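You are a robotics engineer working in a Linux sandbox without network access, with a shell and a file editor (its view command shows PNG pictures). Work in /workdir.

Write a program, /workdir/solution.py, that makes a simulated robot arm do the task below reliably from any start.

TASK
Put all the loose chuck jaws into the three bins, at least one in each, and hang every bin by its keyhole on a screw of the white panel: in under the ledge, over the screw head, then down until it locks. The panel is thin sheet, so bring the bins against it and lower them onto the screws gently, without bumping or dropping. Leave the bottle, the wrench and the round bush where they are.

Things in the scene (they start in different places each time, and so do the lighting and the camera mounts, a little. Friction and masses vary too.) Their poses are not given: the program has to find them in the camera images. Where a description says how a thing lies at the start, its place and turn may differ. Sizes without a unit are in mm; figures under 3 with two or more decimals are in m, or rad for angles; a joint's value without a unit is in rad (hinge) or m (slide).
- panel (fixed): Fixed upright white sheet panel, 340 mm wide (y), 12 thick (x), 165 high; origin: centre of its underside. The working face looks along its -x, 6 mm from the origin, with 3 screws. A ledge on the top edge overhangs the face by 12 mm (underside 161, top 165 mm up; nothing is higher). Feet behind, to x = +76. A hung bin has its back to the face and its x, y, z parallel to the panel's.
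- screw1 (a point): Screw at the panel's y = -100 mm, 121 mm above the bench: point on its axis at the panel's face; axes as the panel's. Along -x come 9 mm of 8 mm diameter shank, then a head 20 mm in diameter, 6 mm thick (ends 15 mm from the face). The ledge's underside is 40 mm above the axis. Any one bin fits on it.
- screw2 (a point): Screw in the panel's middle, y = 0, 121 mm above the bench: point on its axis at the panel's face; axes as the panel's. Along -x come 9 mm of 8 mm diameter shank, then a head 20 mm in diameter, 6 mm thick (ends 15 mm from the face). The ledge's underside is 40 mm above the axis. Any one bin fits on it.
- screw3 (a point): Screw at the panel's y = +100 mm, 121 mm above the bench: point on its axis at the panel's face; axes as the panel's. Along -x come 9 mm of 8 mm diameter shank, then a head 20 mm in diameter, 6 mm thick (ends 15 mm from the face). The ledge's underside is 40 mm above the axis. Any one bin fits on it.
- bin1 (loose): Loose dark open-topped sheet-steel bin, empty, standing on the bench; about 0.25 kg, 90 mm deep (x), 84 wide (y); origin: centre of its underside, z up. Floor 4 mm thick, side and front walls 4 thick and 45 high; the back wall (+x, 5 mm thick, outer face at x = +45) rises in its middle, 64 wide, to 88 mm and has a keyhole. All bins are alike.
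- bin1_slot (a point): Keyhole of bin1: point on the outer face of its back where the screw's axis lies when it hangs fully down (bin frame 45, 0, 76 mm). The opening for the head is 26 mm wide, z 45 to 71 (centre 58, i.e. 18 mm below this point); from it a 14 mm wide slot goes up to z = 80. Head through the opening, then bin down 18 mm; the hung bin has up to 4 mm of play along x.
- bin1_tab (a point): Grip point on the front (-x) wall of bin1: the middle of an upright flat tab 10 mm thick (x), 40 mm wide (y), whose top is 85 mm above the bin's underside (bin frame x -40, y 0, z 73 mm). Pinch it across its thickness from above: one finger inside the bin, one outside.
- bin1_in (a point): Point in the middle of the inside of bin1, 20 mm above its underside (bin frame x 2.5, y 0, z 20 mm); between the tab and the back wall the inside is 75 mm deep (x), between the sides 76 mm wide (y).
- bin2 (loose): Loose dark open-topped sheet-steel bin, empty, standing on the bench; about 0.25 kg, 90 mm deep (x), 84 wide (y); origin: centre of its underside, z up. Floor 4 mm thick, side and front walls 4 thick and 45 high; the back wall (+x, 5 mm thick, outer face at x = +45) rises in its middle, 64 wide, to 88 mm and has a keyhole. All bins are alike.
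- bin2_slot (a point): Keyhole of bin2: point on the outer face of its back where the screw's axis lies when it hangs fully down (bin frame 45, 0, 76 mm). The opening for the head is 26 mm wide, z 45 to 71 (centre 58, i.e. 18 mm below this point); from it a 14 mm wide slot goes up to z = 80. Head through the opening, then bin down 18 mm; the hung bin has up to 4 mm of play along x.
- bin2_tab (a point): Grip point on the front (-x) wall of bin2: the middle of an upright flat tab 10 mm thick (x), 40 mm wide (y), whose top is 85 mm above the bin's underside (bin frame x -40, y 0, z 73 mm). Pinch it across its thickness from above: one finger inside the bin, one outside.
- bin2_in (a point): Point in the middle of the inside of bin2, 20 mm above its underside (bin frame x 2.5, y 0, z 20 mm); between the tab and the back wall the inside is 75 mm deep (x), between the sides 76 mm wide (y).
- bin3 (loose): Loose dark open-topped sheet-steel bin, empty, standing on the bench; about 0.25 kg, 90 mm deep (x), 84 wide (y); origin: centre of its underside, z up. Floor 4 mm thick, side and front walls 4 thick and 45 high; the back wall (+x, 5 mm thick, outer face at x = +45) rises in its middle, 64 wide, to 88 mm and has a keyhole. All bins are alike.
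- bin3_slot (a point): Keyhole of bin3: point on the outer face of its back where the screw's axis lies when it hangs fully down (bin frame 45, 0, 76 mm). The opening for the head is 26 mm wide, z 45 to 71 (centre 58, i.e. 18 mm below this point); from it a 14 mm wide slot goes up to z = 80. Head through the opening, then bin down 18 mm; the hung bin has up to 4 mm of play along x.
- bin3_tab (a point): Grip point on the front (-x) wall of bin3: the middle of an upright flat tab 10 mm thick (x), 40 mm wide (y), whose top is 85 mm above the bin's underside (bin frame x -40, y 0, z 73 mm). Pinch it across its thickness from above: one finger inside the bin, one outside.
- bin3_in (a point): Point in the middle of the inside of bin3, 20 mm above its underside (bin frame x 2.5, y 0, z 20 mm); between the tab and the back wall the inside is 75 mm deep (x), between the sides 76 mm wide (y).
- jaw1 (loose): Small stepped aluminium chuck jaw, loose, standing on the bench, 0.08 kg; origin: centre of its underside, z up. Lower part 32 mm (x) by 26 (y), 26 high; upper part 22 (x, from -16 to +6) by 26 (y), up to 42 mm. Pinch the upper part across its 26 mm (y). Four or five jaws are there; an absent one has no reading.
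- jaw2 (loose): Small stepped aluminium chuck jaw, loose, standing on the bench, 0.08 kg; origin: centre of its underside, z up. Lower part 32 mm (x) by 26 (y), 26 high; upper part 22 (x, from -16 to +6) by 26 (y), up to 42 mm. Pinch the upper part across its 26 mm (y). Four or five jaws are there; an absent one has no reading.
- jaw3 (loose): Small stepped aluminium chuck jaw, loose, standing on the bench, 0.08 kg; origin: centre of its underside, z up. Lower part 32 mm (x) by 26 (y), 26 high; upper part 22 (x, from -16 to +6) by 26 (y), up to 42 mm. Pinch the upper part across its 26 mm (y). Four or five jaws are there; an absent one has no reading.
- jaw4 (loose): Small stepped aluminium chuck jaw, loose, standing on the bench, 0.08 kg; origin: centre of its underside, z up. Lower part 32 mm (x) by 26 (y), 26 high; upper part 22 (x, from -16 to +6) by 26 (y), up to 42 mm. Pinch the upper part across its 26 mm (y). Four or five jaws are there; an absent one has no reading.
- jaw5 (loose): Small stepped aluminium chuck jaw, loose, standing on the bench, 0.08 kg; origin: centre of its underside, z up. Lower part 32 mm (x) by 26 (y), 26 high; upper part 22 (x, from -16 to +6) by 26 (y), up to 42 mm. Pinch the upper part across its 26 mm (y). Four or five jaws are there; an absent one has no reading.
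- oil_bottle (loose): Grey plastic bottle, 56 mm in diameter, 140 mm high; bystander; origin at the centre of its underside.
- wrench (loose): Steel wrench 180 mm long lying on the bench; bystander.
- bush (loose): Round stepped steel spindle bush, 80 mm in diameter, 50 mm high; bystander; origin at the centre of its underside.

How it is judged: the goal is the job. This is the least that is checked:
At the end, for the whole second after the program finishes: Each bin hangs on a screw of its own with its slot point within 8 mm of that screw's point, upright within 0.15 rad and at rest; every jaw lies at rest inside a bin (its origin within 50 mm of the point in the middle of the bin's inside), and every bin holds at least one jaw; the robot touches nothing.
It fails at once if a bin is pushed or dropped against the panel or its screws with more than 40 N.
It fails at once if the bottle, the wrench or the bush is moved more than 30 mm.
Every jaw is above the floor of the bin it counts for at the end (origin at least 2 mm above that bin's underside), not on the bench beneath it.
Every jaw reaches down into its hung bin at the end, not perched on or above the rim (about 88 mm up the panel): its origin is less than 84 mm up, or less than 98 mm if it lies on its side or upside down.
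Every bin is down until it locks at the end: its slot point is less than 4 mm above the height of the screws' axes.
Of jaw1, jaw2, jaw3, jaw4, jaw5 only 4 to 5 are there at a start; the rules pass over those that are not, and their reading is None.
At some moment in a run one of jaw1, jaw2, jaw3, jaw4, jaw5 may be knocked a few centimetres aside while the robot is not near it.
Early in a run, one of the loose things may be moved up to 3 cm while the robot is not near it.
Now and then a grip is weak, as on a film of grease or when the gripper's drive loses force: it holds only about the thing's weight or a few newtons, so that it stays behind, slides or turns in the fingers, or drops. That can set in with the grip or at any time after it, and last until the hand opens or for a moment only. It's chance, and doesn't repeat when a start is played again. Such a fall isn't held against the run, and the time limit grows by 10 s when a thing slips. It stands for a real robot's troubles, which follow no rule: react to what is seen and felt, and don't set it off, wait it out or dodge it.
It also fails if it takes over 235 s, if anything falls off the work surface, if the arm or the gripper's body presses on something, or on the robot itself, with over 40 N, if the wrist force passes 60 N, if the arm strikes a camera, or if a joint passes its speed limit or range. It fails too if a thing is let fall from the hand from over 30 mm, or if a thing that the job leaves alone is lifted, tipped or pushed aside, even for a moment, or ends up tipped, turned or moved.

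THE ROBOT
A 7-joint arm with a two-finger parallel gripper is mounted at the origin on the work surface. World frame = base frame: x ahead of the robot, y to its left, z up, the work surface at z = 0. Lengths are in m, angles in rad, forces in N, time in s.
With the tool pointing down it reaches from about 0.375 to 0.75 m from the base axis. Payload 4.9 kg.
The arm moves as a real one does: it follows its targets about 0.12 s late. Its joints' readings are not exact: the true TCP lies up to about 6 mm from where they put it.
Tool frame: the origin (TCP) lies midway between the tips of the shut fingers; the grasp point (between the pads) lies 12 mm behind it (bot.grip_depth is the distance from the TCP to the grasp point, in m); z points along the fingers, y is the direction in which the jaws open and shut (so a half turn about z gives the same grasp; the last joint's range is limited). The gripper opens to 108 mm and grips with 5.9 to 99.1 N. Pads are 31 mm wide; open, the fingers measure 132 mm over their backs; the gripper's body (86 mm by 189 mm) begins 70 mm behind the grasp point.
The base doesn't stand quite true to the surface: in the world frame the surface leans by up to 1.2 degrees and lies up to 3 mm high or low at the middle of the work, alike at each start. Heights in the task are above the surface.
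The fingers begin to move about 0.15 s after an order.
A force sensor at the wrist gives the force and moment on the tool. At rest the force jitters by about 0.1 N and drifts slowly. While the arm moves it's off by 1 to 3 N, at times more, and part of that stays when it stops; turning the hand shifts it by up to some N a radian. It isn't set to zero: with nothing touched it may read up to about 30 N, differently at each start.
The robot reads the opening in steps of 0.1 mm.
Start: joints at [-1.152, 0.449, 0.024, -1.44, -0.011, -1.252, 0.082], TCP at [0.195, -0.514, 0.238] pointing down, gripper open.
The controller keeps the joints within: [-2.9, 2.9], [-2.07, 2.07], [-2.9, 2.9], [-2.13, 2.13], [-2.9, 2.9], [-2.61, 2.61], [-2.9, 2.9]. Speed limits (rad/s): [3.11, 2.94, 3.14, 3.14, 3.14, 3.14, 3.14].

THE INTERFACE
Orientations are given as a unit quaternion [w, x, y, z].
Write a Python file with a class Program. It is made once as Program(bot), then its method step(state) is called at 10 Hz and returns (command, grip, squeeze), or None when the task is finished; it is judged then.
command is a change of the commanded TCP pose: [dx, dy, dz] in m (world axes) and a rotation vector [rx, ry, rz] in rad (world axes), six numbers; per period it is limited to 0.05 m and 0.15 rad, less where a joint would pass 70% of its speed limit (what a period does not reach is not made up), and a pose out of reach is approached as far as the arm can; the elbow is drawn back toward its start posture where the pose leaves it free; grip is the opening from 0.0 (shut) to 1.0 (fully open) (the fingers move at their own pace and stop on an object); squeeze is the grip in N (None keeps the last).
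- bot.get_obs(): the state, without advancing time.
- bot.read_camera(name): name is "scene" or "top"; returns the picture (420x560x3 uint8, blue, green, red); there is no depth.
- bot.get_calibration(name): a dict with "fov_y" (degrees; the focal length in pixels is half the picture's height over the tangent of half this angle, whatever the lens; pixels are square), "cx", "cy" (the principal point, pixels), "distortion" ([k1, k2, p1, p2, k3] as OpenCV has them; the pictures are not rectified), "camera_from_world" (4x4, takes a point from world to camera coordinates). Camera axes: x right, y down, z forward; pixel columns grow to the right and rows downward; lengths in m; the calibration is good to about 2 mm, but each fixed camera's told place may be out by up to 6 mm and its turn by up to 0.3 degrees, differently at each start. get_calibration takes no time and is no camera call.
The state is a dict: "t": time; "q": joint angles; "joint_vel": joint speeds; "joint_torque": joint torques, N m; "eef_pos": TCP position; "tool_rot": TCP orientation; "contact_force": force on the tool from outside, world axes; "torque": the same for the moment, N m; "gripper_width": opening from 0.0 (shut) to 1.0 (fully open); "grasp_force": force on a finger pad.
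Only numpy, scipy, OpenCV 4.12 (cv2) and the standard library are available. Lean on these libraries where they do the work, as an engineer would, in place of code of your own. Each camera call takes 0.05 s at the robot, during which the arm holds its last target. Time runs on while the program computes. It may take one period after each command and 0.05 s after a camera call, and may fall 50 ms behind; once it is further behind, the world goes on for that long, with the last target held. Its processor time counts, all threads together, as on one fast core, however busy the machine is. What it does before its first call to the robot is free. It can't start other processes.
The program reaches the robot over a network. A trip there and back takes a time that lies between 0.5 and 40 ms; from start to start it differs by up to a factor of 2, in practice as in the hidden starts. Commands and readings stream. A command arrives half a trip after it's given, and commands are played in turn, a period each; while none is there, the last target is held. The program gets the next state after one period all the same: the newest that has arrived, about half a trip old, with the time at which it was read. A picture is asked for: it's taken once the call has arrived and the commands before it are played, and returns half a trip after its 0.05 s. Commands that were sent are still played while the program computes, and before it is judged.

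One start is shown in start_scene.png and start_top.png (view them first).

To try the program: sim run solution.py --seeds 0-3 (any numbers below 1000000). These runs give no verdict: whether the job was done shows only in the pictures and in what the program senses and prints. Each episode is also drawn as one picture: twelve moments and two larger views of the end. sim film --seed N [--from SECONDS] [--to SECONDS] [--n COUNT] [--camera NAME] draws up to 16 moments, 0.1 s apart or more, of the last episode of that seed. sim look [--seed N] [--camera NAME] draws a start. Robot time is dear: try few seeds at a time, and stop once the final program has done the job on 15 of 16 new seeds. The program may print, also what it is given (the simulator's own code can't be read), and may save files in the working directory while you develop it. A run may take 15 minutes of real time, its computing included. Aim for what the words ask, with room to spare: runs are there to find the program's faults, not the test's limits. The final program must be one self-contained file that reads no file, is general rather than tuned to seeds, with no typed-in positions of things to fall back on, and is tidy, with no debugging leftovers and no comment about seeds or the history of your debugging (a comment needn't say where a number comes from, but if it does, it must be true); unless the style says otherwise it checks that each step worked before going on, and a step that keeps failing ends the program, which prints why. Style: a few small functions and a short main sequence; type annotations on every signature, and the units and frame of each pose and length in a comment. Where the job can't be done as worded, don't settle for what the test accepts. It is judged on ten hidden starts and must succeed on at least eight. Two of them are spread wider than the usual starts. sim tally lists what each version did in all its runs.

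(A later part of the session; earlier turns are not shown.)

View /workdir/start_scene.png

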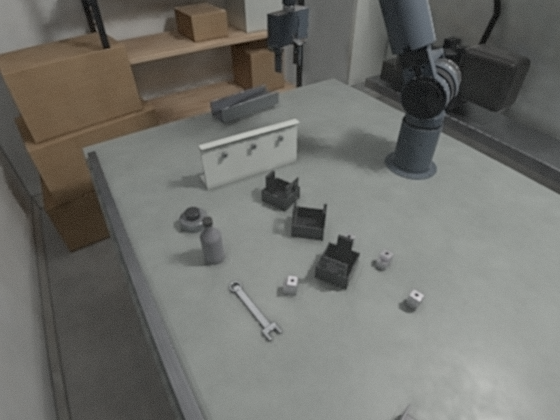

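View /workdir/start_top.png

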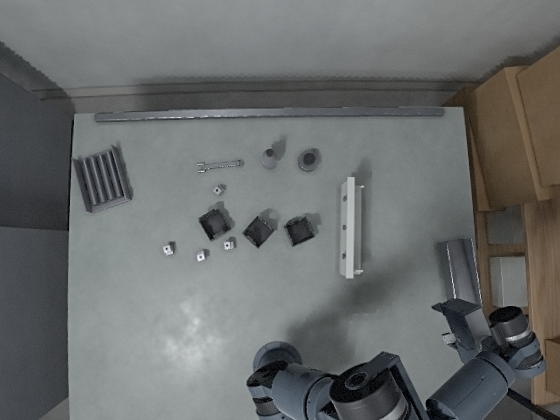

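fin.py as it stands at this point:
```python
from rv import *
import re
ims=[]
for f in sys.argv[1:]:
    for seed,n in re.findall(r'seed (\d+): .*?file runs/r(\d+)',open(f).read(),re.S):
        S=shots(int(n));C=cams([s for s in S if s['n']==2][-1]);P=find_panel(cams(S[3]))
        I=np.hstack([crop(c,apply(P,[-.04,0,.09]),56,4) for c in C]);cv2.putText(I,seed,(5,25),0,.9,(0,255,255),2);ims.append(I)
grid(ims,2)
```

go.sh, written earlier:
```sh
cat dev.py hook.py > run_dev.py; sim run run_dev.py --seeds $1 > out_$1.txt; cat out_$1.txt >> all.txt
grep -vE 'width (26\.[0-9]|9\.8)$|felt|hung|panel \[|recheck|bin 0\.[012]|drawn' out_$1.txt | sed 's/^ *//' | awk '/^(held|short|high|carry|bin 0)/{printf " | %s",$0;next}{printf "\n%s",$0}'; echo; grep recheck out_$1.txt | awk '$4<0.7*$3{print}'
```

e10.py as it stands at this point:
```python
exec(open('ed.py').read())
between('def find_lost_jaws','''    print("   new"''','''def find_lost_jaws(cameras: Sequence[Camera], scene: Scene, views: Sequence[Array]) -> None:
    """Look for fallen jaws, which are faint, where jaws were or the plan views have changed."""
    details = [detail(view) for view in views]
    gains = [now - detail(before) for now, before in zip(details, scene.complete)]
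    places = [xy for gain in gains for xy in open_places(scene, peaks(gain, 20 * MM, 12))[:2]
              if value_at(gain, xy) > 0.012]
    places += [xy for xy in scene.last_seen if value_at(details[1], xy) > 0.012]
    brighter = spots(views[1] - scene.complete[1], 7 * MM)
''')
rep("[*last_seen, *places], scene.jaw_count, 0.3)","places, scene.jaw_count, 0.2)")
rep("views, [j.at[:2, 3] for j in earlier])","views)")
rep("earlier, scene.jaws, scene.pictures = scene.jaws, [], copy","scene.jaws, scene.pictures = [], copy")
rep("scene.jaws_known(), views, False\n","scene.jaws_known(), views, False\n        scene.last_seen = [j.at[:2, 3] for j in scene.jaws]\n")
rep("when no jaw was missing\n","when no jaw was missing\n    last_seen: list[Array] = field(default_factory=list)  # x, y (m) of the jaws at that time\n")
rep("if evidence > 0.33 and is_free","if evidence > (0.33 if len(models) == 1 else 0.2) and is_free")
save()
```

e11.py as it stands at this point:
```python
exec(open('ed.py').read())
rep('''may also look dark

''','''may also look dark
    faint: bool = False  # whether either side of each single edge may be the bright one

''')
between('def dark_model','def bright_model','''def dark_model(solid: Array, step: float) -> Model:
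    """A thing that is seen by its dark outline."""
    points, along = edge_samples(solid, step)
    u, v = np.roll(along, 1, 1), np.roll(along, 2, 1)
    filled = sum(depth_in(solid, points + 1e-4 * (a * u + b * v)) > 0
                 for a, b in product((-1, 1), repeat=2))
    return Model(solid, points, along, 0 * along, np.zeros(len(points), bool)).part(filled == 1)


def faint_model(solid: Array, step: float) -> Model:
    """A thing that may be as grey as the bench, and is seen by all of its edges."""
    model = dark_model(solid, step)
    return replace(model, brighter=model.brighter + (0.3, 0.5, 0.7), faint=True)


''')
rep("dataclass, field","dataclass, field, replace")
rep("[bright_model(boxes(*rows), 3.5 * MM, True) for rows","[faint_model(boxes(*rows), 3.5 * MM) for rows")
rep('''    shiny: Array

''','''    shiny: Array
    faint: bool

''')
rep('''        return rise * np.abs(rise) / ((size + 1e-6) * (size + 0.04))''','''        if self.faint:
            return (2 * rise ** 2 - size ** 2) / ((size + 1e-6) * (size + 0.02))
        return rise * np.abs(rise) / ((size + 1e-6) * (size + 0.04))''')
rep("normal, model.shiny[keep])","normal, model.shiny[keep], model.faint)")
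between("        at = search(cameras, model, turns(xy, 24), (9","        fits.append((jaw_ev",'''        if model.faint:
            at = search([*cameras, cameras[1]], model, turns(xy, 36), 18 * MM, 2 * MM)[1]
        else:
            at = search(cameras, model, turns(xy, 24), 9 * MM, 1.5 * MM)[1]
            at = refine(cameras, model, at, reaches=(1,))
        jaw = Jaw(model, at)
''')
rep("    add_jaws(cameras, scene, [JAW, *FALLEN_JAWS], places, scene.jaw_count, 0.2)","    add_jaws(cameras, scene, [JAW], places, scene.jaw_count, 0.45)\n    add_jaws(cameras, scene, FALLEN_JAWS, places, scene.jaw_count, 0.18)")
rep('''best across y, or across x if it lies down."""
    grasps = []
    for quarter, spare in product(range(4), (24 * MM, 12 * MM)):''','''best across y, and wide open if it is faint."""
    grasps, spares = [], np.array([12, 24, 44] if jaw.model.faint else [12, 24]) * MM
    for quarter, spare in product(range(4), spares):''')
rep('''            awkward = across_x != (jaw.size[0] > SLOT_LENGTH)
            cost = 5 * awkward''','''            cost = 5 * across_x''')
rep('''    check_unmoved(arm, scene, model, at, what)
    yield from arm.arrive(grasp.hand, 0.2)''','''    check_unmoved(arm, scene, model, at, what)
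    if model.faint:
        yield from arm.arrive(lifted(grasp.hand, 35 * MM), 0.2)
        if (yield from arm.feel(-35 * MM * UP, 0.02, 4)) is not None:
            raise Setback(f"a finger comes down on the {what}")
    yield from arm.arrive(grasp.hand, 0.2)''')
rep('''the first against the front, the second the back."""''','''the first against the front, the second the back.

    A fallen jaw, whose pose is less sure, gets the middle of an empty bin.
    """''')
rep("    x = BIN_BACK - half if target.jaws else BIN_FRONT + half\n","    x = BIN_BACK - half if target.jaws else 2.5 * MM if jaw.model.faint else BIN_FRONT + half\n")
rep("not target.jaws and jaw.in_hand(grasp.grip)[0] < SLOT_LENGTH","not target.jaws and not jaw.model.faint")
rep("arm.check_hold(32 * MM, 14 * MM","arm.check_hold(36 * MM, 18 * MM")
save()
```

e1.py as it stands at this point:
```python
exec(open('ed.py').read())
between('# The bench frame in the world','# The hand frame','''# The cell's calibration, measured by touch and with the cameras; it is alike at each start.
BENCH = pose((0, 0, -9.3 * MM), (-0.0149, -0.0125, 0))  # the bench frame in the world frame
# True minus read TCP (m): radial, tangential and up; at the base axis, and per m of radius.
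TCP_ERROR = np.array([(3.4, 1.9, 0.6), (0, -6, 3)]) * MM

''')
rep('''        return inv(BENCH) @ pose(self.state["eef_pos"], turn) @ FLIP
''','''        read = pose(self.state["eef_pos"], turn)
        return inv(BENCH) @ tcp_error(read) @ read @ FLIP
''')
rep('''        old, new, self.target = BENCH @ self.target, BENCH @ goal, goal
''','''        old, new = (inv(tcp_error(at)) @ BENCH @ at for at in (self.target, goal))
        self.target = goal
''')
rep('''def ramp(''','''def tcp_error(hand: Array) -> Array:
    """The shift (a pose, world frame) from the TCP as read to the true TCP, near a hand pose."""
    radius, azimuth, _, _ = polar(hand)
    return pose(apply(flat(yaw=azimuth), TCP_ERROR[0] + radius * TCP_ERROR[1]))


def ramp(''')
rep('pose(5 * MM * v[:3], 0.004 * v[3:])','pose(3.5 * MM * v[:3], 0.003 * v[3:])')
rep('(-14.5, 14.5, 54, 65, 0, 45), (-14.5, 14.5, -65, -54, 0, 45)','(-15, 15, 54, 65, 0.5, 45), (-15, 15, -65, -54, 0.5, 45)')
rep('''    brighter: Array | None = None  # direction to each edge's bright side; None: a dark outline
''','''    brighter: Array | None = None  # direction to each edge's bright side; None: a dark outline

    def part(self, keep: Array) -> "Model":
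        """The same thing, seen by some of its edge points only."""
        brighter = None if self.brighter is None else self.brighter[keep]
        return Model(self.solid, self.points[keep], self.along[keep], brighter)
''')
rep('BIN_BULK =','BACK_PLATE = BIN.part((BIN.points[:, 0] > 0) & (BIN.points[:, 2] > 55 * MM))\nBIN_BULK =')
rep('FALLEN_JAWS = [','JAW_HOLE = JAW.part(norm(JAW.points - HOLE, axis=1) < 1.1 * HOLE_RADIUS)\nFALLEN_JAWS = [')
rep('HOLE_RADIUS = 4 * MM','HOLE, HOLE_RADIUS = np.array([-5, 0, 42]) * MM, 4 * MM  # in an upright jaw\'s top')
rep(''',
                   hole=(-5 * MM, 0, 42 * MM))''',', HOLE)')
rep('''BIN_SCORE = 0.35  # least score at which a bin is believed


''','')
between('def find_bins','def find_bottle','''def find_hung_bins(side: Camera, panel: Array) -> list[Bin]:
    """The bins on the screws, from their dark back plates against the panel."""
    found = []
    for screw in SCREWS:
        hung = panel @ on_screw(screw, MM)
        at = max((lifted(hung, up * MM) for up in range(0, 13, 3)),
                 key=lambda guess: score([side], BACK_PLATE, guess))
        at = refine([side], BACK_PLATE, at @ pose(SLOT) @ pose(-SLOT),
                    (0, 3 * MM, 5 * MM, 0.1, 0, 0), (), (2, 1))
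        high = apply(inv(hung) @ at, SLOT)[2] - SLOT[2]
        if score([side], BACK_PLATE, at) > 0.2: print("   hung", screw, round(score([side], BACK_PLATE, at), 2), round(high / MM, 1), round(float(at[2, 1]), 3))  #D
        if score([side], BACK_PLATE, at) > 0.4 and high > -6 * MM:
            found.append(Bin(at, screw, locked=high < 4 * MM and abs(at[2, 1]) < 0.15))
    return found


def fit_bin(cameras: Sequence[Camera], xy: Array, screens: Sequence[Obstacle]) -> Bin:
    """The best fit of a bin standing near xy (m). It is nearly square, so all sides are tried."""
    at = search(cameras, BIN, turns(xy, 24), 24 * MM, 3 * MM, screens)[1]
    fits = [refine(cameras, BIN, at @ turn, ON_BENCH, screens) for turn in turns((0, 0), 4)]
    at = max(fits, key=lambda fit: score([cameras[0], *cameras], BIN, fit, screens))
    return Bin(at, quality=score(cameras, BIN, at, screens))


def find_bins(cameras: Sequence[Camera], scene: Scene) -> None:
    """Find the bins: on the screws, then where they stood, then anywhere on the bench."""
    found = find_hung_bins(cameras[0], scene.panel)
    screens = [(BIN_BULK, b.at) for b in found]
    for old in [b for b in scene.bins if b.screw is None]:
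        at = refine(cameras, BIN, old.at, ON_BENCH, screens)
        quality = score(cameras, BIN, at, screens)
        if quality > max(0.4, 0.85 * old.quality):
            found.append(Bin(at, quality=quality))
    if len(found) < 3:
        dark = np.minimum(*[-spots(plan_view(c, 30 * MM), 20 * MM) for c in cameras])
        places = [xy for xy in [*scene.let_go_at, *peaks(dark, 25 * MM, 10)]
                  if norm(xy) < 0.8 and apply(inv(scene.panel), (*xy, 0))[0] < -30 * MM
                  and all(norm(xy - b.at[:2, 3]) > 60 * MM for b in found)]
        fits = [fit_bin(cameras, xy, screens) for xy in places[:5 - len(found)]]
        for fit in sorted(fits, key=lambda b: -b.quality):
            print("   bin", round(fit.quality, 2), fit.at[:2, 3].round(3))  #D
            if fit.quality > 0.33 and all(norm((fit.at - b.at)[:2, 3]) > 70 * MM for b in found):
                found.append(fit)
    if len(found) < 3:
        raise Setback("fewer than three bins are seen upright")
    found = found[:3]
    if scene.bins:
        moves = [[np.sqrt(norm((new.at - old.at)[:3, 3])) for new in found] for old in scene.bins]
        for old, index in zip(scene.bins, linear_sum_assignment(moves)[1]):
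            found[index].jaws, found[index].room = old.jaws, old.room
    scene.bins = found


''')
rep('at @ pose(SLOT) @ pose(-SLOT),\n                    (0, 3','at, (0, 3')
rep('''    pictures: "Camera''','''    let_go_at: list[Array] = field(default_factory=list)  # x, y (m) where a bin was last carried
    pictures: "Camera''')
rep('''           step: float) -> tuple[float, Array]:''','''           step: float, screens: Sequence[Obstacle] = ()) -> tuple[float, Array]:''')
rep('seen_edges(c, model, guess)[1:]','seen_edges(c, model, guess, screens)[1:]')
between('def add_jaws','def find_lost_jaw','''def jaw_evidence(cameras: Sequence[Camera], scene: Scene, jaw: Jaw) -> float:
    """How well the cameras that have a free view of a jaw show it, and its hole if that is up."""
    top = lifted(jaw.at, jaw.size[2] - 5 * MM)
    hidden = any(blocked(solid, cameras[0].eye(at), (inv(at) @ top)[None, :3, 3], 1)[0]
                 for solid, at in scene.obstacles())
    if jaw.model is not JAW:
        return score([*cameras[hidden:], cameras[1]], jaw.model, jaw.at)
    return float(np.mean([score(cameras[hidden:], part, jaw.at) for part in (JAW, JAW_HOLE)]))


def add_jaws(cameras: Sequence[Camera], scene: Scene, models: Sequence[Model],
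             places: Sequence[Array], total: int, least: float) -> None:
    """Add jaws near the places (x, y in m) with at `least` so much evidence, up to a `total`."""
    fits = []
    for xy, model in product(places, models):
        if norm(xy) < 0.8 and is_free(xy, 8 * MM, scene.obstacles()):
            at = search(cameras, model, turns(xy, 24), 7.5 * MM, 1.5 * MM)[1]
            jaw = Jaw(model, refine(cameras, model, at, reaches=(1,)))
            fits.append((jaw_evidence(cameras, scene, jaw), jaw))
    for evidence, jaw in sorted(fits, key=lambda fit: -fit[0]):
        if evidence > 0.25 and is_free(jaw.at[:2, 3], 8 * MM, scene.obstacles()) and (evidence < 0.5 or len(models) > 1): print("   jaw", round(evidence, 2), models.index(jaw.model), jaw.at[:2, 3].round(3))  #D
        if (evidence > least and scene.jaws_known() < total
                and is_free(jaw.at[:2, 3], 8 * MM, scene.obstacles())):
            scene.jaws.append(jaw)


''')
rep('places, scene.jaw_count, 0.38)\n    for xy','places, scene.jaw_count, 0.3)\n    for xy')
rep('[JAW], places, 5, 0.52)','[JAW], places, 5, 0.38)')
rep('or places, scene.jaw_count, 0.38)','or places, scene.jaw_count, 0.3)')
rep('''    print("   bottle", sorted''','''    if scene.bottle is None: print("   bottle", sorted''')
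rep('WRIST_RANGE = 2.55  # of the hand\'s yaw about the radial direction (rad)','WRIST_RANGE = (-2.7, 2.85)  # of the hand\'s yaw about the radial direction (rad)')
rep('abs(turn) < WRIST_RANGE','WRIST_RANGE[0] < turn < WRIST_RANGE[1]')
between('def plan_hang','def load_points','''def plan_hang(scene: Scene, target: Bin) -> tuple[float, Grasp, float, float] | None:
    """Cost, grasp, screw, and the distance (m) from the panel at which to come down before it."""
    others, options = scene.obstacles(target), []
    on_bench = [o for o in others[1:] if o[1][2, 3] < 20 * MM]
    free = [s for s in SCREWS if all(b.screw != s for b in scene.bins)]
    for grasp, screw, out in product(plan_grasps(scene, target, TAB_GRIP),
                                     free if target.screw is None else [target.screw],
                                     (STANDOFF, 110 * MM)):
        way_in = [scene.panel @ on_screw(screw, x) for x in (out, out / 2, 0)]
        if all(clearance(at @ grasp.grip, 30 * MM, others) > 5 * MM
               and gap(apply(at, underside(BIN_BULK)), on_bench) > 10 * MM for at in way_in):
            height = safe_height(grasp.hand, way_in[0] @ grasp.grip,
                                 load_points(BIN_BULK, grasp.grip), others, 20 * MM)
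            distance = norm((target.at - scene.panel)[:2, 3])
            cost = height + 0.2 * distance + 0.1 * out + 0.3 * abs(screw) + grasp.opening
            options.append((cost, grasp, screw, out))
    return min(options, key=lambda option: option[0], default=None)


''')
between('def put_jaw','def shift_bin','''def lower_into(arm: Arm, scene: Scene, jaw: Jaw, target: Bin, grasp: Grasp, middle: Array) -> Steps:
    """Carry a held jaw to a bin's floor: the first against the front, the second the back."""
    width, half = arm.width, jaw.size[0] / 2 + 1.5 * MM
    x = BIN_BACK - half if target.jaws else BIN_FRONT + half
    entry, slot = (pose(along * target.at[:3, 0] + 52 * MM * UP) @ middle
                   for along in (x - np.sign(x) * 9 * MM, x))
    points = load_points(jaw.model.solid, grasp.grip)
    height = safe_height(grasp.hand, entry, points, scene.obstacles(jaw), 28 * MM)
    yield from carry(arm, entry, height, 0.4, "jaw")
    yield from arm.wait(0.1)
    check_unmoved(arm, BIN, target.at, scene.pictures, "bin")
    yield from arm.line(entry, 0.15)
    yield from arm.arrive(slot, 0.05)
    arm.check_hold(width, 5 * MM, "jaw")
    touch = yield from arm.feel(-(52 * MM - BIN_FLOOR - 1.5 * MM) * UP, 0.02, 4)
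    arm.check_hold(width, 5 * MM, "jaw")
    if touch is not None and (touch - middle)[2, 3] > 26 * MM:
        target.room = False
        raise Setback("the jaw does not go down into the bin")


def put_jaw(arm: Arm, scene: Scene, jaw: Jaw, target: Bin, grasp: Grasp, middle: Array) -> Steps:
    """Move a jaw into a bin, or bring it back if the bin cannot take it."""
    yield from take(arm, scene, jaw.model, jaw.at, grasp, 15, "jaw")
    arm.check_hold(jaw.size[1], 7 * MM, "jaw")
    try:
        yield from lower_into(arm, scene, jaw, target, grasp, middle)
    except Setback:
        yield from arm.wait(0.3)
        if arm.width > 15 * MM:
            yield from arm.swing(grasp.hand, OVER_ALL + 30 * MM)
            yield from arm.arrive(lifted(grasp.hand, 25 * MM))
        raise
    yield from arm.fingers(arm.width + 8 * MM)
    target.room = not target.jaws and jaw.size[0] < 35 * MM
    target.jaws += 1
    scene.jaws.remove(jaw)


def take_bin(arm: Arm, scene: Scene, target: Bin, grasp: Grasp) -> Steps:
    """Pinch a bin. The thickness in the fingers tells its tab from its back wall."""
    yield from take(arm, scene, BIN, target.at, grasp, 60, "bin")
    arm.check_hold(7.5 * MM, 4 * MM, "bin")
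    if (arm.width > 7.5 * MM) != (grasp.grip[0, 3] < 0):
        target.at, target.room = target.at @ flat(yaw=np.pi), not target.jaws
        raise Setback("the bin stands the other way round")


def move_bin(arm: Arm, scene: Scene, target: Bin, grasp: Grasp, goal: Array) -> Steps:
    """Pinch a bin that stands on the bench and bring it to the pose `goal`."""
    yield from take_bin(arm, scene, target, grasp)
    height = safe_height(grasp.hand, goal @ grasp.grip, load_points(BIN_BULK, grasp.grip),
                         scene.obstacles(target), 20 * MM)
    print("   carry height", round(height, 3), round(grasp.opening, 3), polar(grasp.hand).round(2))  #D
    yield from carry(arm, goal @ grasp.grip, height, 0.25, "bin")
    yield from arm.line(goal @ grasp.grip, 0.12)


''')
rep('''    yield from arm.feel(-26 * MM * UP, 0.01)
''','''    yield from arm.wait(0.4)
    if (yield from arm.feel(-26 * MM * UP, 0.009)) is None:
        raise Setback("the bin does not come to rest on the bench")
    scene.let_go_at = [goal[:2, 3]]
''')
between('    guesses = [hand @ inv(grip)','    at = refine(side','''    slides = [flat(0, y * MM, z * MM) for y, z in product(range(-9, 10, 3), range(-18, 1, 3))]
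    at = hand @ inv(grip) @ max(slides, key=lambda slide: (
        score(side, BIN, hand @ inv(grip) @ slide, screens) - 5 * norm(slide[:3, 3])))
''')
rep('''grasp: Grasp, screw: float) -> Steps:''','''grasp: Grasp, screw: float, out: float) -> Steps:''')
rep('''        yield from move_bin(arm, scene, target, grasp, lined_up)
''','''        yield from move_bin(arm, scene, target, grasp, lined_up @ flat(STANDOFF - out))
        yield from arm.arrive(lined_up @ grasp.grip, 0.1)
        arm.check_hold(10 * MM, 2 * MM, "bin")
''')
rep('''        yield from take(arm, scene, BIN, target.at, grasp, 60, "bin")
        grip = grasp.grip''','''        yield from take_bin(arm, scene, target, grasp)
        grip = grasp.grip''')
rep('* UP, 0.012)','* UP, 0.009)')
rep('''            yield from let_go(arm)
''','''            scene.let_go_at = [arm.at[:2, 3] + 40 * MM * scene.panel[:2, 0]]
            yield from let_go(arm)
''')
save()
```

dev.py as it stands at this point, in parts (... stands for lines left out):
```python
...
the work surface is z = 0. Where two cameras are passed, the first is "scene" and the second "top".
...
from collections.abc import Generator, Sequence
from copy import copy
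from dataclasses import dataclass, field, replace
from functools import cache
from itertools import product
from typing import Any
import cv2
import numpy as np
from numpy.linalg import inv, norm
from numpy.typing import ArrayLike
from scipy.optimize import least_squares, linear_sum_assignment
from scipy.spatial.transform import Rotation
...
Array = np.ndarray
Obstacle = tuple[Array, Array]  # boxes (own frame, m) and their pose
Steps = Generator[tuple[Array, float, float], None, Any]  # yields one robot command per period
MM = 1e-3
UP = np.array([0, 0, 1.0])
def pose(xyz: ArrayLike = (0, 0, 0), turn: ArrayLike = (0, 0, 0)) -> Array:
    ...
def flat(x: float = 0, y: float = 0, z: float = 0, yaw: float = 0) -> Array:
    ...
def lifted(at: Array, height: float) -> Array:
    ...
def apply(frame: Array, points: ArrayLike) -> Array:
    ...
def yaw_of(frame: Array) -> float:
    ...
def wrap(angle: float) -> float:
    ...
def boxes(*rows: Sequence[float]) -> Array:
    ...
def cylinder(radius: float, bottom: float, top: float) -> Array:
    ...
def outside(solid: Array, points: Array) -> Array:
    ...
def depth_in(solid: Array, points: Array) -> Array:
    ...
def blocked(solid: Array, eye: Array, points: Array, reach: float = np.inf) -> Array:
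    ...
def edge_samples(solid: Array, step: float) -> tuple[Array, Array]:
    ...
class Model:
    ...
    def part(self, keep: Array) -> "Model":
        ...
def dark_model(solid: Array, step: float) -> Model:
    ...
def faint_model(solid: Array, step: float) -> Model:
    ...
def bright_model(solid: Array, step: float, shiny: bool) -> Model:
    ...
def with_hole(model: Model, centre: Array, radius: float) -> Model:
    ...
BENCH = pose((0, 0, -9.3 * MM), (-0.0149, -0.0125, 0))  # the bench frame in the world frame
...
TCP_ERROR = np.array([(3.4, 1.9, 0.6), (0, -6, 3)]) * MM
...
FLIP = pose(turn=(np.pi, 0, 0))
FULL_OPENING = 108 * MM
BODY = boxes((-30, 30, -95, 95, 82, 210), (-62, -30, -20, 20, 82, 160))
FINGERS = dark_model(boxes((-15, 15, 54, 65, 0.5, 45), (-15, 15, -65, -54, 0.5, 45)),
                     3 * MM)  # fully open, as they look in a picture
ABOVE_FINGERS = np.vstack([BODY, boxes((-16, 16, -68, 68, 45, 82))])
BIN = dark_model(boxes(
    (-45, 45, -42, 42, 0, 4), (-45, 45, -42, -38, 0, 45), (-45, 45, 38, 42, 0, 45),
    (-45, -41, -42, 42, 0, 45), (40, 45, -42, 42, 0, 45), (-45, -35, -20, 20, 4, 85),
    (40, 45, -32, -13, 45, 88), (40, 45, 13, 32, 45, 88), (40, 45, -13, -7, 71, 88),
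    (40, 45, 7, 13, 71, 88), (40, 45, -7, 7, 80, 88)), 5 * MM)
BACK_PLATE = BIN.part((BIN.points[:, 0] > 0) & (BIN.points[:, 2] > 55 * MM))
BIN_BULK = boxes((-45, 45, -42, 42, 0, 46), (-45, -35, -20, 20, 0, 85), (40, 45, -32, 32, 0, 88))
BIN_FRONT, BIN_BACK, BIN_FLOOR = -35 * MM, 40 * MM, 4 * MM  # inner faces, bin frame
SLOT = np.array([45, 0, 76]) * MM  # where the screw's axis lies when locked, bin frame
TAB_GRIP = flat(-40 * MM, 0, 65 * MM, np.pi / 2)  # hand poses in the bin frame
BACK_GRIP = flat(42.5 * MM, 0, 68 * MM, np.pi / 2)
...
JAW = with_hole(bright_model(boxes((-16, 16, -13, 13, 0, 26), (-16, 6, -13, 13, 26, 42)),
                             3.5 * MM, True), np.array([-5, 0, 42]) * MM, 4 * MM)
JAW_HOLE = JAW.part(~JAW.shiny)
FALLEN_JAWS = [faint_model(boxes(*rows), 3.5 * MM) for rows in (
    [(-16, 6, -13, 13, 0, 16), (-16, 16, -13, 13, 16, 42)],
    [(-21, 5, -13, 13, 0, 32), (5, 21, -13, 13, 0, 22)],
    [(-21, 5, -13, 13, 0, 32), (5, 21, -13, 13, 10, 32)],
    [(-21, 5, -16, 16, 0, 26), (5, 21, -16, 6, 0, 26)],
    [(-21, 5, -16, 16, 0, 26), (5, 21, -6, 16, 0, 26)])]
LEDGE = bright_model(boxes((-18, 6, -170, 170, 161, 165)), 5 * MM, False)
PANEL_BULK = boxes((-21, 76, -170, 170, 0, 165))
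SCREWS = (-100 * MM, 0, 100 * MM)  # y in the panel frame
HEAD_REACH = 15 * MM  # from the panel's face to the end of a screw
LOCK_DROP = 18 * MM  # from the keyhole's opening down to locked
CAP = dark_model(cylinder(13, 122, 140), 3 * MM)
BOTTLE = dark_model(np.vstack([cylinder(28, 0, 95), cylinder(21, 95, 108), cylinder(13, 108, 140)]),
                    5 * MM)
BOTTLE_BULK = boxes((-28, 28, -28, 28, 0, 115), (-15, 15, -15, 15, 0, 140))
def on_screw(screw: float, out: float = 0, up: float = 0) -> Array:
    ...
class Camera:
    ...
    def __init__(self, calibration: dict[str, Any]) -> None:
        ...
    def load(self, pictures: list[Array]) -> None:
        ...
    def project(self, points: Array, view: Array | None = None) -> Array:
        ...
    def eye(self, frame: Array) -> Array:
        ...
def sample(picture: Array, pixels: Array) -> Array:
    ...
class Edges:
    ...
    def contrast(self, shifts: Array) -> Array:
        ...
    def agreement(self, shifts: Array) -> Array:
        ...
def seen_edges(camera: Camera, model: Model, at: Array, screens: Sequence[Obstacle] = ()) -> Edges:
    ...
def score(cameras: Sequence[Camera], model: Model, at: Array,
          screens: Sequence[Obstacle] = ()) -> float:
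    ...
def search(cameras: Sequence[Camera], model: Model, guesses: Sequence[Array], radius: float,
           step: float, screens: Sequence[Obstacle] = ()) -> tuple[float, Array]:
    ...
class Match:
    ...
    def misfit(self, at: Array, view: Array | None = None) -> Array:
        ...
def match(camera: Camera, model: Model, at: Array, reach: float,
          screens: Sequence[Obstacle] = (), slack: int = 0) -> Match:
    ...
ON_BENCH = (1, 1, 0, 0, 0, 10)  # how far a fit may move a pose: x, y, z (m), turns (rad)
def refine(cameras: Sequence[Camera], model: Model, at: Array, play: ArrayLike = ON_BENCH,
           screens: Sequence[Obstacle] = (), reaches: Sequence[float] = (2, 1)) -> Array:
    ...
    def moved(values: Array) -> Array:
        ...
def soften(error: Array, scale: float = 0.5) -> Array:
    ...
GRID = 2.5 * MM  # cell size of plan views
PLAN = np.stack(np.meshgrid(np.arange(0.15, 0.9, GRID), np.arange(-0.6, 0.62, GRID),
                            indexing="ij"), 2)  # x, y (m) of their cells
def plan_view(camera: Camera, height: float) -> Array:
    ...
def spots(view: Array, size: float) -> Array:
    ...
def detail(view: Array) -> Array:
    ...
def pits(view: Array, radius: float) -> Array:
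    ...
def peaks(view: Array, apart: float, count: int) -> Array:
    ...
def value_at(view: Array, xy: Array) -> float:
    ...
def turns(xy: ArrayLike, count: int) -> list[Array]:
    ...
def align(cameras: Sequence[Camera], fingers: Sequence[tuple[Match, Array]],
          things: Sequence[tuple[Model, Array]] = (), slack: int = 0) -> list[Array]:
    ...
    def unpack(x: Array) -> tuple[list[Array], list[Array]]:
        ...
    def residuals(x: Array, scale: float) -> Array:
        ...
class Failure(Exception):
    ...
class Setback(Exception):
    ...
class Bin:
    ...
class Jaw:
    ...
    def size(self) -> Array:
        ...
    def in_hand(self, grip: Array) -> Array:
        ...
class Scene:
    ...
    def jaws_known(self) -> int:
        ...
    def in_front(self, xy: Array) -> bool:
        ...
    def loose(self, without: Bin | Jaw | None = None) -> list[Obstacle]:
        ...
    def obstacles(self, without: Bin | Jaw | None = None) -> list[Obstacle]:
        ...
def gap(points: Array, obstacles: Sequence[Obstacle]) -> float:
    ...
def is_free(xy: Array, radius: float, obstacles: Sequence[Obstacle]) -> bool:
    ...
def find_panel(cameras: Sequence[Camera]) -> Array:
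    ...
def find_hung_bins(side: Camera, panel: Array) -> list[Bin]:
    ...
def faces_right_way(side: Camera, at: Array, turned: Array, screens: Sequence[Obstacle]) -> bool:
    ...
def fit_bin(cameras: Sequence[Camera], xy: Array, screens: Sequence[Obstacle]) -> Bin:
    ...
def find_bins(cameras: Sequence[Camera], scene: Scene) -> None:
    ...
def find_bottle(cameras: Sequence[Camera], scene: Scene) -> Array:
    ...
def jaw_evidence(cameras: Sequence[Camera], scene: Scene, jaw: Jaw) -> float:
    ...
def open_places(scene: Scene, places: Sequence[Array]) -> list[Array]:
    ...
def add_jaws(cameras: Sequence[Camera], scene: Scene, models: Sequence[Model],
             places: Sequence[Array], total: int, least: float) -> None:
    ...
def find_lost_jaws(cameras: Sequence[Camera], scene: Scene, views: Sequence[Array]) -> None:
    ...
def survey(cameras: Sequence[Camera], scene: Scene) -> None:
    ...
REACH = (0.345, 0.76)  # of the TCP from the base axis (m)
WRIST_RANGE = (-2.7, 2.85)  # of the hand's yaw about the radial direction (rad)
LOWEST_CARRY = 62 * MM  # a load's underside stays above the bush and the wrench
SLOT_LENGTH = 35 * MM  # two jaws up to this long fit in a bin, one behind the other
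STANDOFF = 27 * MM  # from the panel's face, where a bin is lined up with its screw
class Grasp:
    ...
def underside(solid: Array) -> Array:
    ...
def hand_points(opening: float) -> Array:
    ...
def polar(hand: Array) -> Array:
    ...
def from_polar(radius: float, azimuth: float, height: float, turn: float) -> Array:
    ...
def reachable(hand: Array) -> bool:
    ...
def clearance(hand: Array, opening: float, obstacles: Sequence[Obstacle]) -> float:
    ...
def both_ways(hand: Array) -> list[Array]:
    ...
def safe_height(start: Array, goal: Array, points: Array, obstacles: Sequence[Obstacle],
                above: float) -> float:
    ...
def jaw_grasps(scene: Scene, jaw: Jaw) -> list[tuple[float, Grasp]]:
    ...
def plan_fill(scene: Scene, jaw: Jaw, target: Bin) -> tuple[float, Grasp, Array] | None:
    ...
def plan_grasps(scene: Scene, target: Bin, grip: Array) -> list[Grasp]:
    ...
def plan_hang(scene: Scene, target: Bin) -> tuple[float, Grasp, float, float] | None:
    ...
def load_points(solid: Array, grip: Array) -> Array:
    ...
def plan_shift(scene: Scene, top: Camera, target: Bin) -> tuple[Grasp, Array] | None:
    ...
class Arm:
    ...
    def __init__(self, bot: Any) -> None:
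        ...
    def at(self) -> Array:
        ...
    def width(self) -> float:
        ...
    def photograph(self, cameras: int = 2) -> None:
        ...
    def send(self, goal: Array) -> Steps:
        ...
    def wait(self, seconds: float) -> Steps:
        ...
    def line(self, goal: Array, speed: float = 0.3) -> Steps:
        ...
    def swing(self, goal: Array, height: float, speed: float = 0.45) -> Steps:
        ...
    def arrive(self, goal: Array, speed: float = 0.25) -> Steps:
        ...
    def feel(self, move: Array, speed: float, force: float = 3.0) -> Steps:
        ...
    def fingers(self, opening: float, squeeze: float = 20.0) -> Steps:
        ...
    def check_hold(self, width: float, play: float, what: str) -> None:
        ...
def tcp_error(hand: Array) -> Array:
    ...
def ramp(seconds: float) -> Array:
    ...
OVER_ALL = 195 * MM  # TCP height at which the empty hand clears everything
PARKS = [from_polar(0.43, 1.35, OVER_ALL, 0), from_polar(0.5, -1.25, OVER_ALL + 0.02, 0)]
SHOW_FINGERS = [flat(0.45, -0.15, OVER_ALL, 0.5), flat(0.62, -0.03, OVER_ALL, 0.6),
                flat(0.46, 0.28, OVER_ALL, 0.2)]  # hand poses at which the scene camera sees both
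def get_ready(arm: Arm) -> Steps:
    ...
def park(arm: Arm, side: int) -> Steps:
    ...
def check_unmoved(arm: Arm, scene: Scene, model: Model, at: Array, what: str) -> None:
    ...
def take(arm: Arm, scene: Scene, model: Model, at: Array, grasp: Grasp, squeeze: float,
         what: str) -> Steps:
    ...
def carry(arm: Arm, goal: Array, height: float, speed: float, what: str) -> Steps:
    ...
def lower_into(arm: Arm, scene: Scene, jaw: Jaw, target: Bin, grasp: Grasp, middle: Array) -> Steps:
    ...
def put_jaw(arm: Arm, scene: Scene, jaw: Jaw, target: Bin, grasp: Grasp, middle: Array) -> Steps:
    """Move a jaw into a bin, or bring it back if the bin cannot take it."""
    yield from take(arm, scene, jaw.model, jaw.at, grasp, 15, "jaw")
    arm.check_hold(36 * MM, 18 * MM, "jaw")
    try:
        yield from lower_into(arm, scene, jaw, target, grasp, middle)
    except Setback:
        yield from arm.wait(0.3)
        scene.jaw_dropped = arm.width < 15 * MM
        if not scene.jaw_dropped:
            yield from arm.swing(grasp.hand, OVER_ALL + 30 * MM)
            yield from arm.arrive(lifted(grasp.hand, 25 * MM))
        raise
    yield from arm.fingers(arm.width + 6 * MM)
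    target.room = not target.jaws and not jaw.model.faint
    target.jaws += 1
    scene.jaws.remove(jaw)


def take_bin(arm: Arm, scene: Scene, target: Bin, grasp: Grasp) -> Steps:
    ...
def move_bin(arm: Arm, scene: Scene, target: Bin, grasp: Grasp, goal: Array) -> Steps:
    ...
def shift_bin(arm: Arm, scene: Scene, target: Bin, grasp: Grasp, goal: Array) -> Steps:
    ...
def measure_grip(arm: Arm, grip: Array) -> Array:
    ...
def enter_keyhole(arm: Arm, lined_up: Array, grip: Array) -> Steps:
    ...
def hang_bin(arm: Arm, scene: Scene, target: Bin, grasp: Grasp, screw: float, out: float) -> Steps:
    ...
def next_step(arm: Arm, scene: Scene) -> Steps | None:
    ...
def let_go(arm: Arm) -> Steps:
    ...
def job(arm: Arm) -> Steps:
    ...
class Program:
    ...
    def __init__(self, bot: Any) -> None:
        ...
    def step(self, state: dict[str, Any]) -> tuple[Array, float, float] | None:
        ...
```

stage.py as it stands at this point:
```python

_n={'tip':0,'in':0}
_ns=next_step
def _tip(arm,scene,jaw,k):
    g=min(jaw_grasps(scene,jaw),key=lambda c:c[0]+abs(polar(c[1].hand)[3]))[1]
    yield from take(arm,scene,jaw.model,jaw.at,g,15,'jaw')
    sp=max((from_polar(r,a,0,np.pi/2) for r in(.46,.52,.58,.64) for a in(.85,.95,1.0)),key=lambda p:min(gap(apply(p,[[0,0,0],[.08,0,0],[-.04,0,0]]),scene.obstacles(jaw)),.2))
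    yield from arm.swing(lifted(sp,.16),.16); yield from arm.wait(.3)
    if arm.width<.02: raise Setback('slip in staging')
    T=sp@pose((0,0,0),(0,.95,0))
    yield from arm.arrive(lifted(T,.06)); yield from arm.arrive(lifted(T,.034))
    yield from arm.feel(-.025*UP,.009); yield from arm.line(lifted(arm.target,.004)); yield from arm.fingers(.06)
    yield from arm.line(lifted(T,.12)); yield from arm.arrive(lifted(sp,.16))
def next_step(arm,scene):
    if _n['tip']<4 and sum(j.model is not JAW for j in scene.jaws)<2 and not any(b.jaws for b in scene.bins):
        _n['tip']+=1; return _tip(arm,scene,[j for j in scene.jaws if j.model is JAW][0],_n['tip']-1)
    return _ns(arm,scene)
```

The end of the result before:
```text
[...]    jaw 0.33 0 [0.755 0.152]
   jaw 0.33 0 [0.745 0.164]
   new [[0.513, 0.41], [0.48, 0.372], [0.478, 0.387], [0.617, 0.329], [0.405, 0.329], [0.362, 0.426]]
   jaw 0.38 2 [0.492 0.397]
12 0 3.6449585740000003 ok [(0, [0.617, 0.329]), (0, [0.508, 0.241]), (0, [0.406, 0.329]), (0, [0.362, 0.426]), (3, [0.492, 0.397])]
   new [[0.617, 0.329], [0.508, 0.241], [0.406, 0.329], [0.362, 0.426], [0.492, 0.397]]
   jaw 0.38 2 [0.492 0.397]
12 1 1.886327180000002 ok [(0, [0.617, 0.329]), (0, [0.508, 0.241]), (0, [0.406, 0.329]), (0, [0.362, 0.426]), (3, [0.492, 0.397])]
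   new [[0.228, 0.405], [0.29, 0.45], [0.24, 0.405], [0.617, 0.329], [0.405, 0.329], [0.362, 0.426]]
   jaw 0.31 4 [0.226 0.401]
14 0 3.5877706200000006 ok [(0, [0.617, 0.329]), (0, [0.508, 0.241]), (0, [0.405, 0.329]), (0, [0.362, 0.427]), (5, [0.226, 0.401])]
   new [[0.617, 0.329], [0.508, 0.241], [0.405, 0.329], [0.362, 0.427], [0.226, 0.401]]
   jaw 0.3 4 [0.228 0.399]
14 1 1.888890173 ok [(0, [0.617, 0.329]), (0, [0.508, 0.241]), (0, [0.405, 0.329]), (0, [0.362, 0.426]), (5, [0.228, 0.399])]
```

```bash
cd /workdir; export OMP_NUM_THREADS=1 OPENBLAS_NUM_THREADS=1; cat > e12.py <<'E'
exec(open('ed.py').read())
rep("    places += [xy for xy in scene.last_seen if value_at(details[1], xy) > 0.012]\n","""    left = [j for j in scene.last_seen if value_at(details[1], j.at[:2, 3]) > 0.012]
""")
rep("    add_jaws(cameras, scene, [JAW], places, scene.jaw_count, 0.45)\n    add_jaws(cameras, scene, FALLEN_JAWS, places, scene.jaw_count, 0.18)","""    stood = [j.at[:2, 3] for j in left if j.model is JAW]
    add_jaws(cameras, scene, [JAW], stood, scene.jaw_count, 0.33)
    add_jaws(cameras, scene, FALLEN_JAWS, places + [j.at[:2, 3] for j in left], scene.jaw_count,
             0.18)""")
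rep("scene.last_seen = [j.at[:2, 3] for j in scene.jaws]","scene.last_seen = list(scene.jaws)")
rep("last_seen: list[Array] = field(default_factory=list)  # x, y (m) of the jaws at that time","last_seen: list[Jaw] = field(default_factory=list)  # the jaws on the bench at that time")
save()
E
python3 e12.py; cat stage.py >> hook.py; sh go.sh 8; cp hook0.py hook.py; python3 fin.py out_8.txt
```

```text

seed 8: ran (172.22 s, 36.85 s of it while the program computed)
peaks (forces smoothed over 0.04 s; joint_speed as a share of its limit): {'wrist_N': 30.43, 'joint_speed': 0.42}
printed:
file runs/r016.pkl | bin 0.61 [0.648 0.138] | bin 0.6 [0.647 0.138] | bin 0.58 [0.498 0.037] | bin 0.58 [0.498 0.037] | bin 0.53 [ 0.444 -0.103]
jaw 0.34 0 [0.745 0.163]
bottle [(0.93, 0.753, 0.06), (0.92, 0.753, 0.062), (0.35, 0.45, -0.573), (0.34, 0.79, 0.1)]
cams [array([-0.3,  0.4,  0.1,  0.4, -0.6,  1. ]), array([ 0.5,  0.1, -0.4, -0.1,  0.2,  0.1])] [(77, 0.21), (74, 0.25), (70, 0.16)]
13.4 _tip [0, 0, 0] 5
jaw 0.28 3 [0.248 0.408]
34.3 _tip [0, 0, 0] 5
jaw 0.28 1 [0.23 0.4 ]
jaw 0.25 3 [0.349 0.561]
jaw 0.25 0 [0.262 0.412]
54.3 put_jaw [0, 0, 0] 5
jaw 0.29 4 [0.226 0.4  ]
jaw 0.27 0 [0.355 0.559]
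70.6 put_jaw [1, 0, 0] 5
jaw 0.3 4 [0.226 0.4  ]
jaw 0.28 0 [0.355 0.559]
86.8 put_jaw [2, 0, 0] 5
jaw 0.34 0 [0.755 0.152]
jaw 0.28 4 [0.226 0.398]
jaw 0.25 3 [0.349 0.561]
103.6 put_jaw [2, 0, 1] 5
width 52.7
119 s: the jaw does not go down into the bin
jaw 0.3 4 [0.226 0.4  ]
jaw 0.25 0 [0.249 0.42 ]
jaw 0.25 0 [0.355 0.559]
jaw 0.24 3 [0.349 0.563]
jaw 0.24 4 [0.347 0.547]
jaw 0.24 2 [0.345 0.547]
jaw 0.22 1 [0.355 0.579]
129.0 put_jaw [2, 0, 1] 5
width 0.5
134 s: the jaw is not in the fingers (opening 0.5 mm)
jaw 0.29 1 [0.236 0.382]
jaw 0.25 2 [0.261 0.393]
140.2 put_jaw [2, 0, 1] 5
width 51.7 | bin 0.32 [ 0.332 -0.289]
155 s: fewer than three bins are seen upright
158 s: fewer than three bins are seen upright
161 s: fewer than three bins are seen upright
163 s: fewer than three bins are seen upright | bin 0.31 [ 0.333 -0.288]
166 s: fewer than three bins are seen upright | bin 0.32 [ 0.333 -0.289]
168 s: fewer than three bins are seen upright
Stopped: six tries in a row have brought no progress
1 run
   panel [0.05, 0.11, 0.13, 0.3, 0.6]
```

```bash
cd /workdir; sim film --seed 8 --from 108 --to 156 --n 16 --camera top; grep -E 'felt|off' out_8.txt
```

```text
picture: /workdir/pics/part_0_8.png
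       felt [0.4, 0.2, -0.2, 0.2, 0.2, 5.2] 8.2 6.2 max before 0.4
       felt [0.4, 0.0, 0.6, 0.3, 0.3, 3.9] 5.9 8.2 max before 0.6
       felt [0.4, -0.1, -0.1, -0.0, 0.3, 10.5] 33.6 18.6 max before 0.4
       felt [0.6, 0.1, 0.1, 0.3, 0.1, 9.5] 17.2 25.3 max before 0.6
```

View /workdir/pics/part_0_8.png

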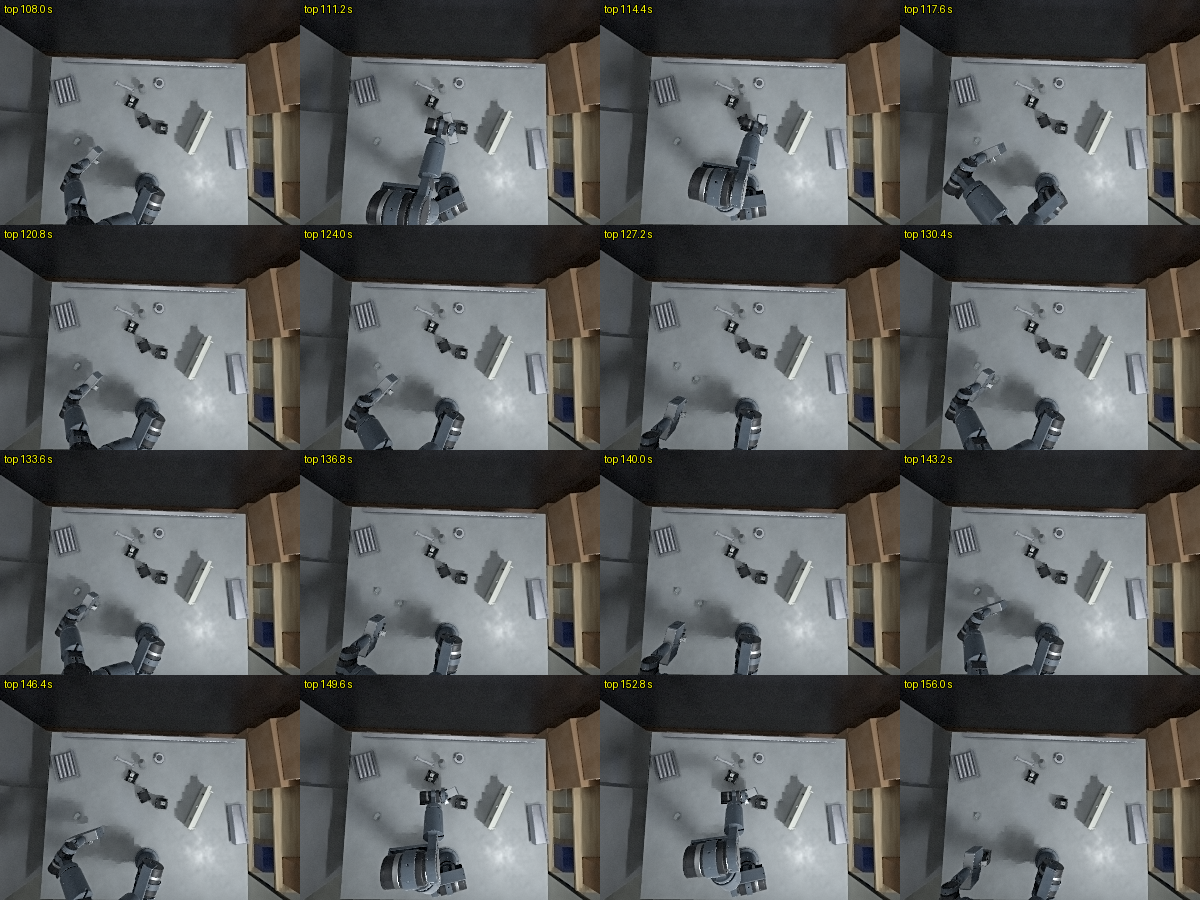

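```bash
cd /workdir; export OMP_NUM_THREADS=1 OPENBLAS_NUM_THREADS=1; cat > e13.py <<'E'
exec(open('ed.py').read())
rep('''def put_jaw(''','''def square_up(arm: Arm, scene: Scene, jaw: Jaw, grasp: Grasp) -> Steps:
    """While a jaw is pinched across its corners, turn the hand and pinch it again."""
    turn = flat(yaw=-0.6 * np.sign(polar(grasp.hand)[3]))
    for _ in range(3):
        if arm.width < 44 * MM or clearance(grasp.hand @ turn, 70 * MM, scene.obstacles(jaw)) < MM:
            break
        grasp.hand = grasp.hand @ turn
        yield from arm.fingers(70 * MM)
        yield from arm.arrive(grasp.hand)
        yield from arm.fingers(0, 15)
        print("   again", round(arm.width / MM, 1))  #D
    arm.check_hold(31 * MM, 13 * MM, "jaw")


def put_jaw(''')
rep('''    arm.check_hold(36 * MM, 18 * MM, "jaw")''','''    yield from square_up(arm, scene, jaw, grasp)''')
rep("is not in the fingers (opening","is not held as it should be (opening")
save()
E
python3 e13.py; sed -i 's/for j in scene.jaws)<2/for j in scene.jaws)<1/' stage.py; cat stage.py >> hook.py; sh go.sh 8; cp hook0.py hook.py; python3 fin.py out_8.txt
```

View /workdir/pics/a.png

```text

seed 8: ran (199.42 s, 21.83 s of it while the program computed)
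peaks (forces smoothed over 0.04 s; joint_speed as a share of its limit): {'wrist_N': 13.92, 'joint_speed': 0.42}
printed:
file runs/r017.pkl | bin 0.61 [0.648 0.138] | bin 0.6 [0.647 0.138] | bin 0.58 [0.498 0.037] | bin 0.58 [0.498 0.037] | bin 0.53 [ 0.444 -0.103]
jaw 0.34 0 [0.745 0.163]
bottle [(0.93, 0.753, 0.06), (0.92, 0.753, 0.062), (0.35, 0.45, -0.573), (0.34, 0.79, 0.1)]
cams [array([-0.3,  0.4,  0.1,  0.4, -0.6,  1. ]), array([ 0.5,  0.1, -0.4, -0.1,  0.2,  0.1])] [(77, 0.21), (74, 0.25), (70, 0.16)]
13.3 _tip [0, 0, 0] 5
21 s: slip in staging
25.1 _tip [0, 0, 0] 5
jaw 0.32 4 [0.224 0.401]
jaw 0.23 0 [0.265 0.407]
46.5 put_jaw [0, 0, 0] 5
jaw 0.35 4 [0.224 0.401]
62.1 put_jaw [1, 0, 0] 5
jaw 0.35 0 [0.745 0.164]
jaw 0.34 4 [0.224 0.401]
77.4 put_jaw [2, 0, 0] 5
jaw 0.35 0 [0.745 0.164]
jaw 0.35 4 [0.224 0.401]
93.3 put_jaw [2, 0, 1] 5
jaw 0.34 4 [0.224 0.401]
109.6 put_jaw [2, 0, 2] 5
125.5 hang_bin [2, 1, 2] 5 | carry height 0.131 0.034 [ 0.7   0.18  0.06 -2.13] | held 0.42 [ 0.   3.4 -0. ] 129 | short 0.3 | high -0.1
145.1 hang_bin [2, 1, 2] 5 | carry height 0.173 0.034 [ 0.54  0.1   0.06 -1.23] | held 0.32 [ 0.  -0.6  0. ] 101 | short 0.3 | high -0.2
164.1 shift_bin [1, 2, 2] 5 | carry height 0.127 0.034 [ 0.46 -0.3   0.06  0.21] | bin 0.65 [ 0.608 -0.114] | bin 0.62 [ 0.609 -0.112]
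179.6 hang_bin [1, 2, 2] 5 | carry height 0.127 0.034 [ 0.59 -0.14  0.06  0.84] | held 0.3 [ 0.  -1.6  0. ] 101 | short 0.3 | high 0.0
Done: every bin hangs on its screw with its jaws.
1 run
   panel [0.05, 0.11, 0.13, 0.3, 0.6]
```

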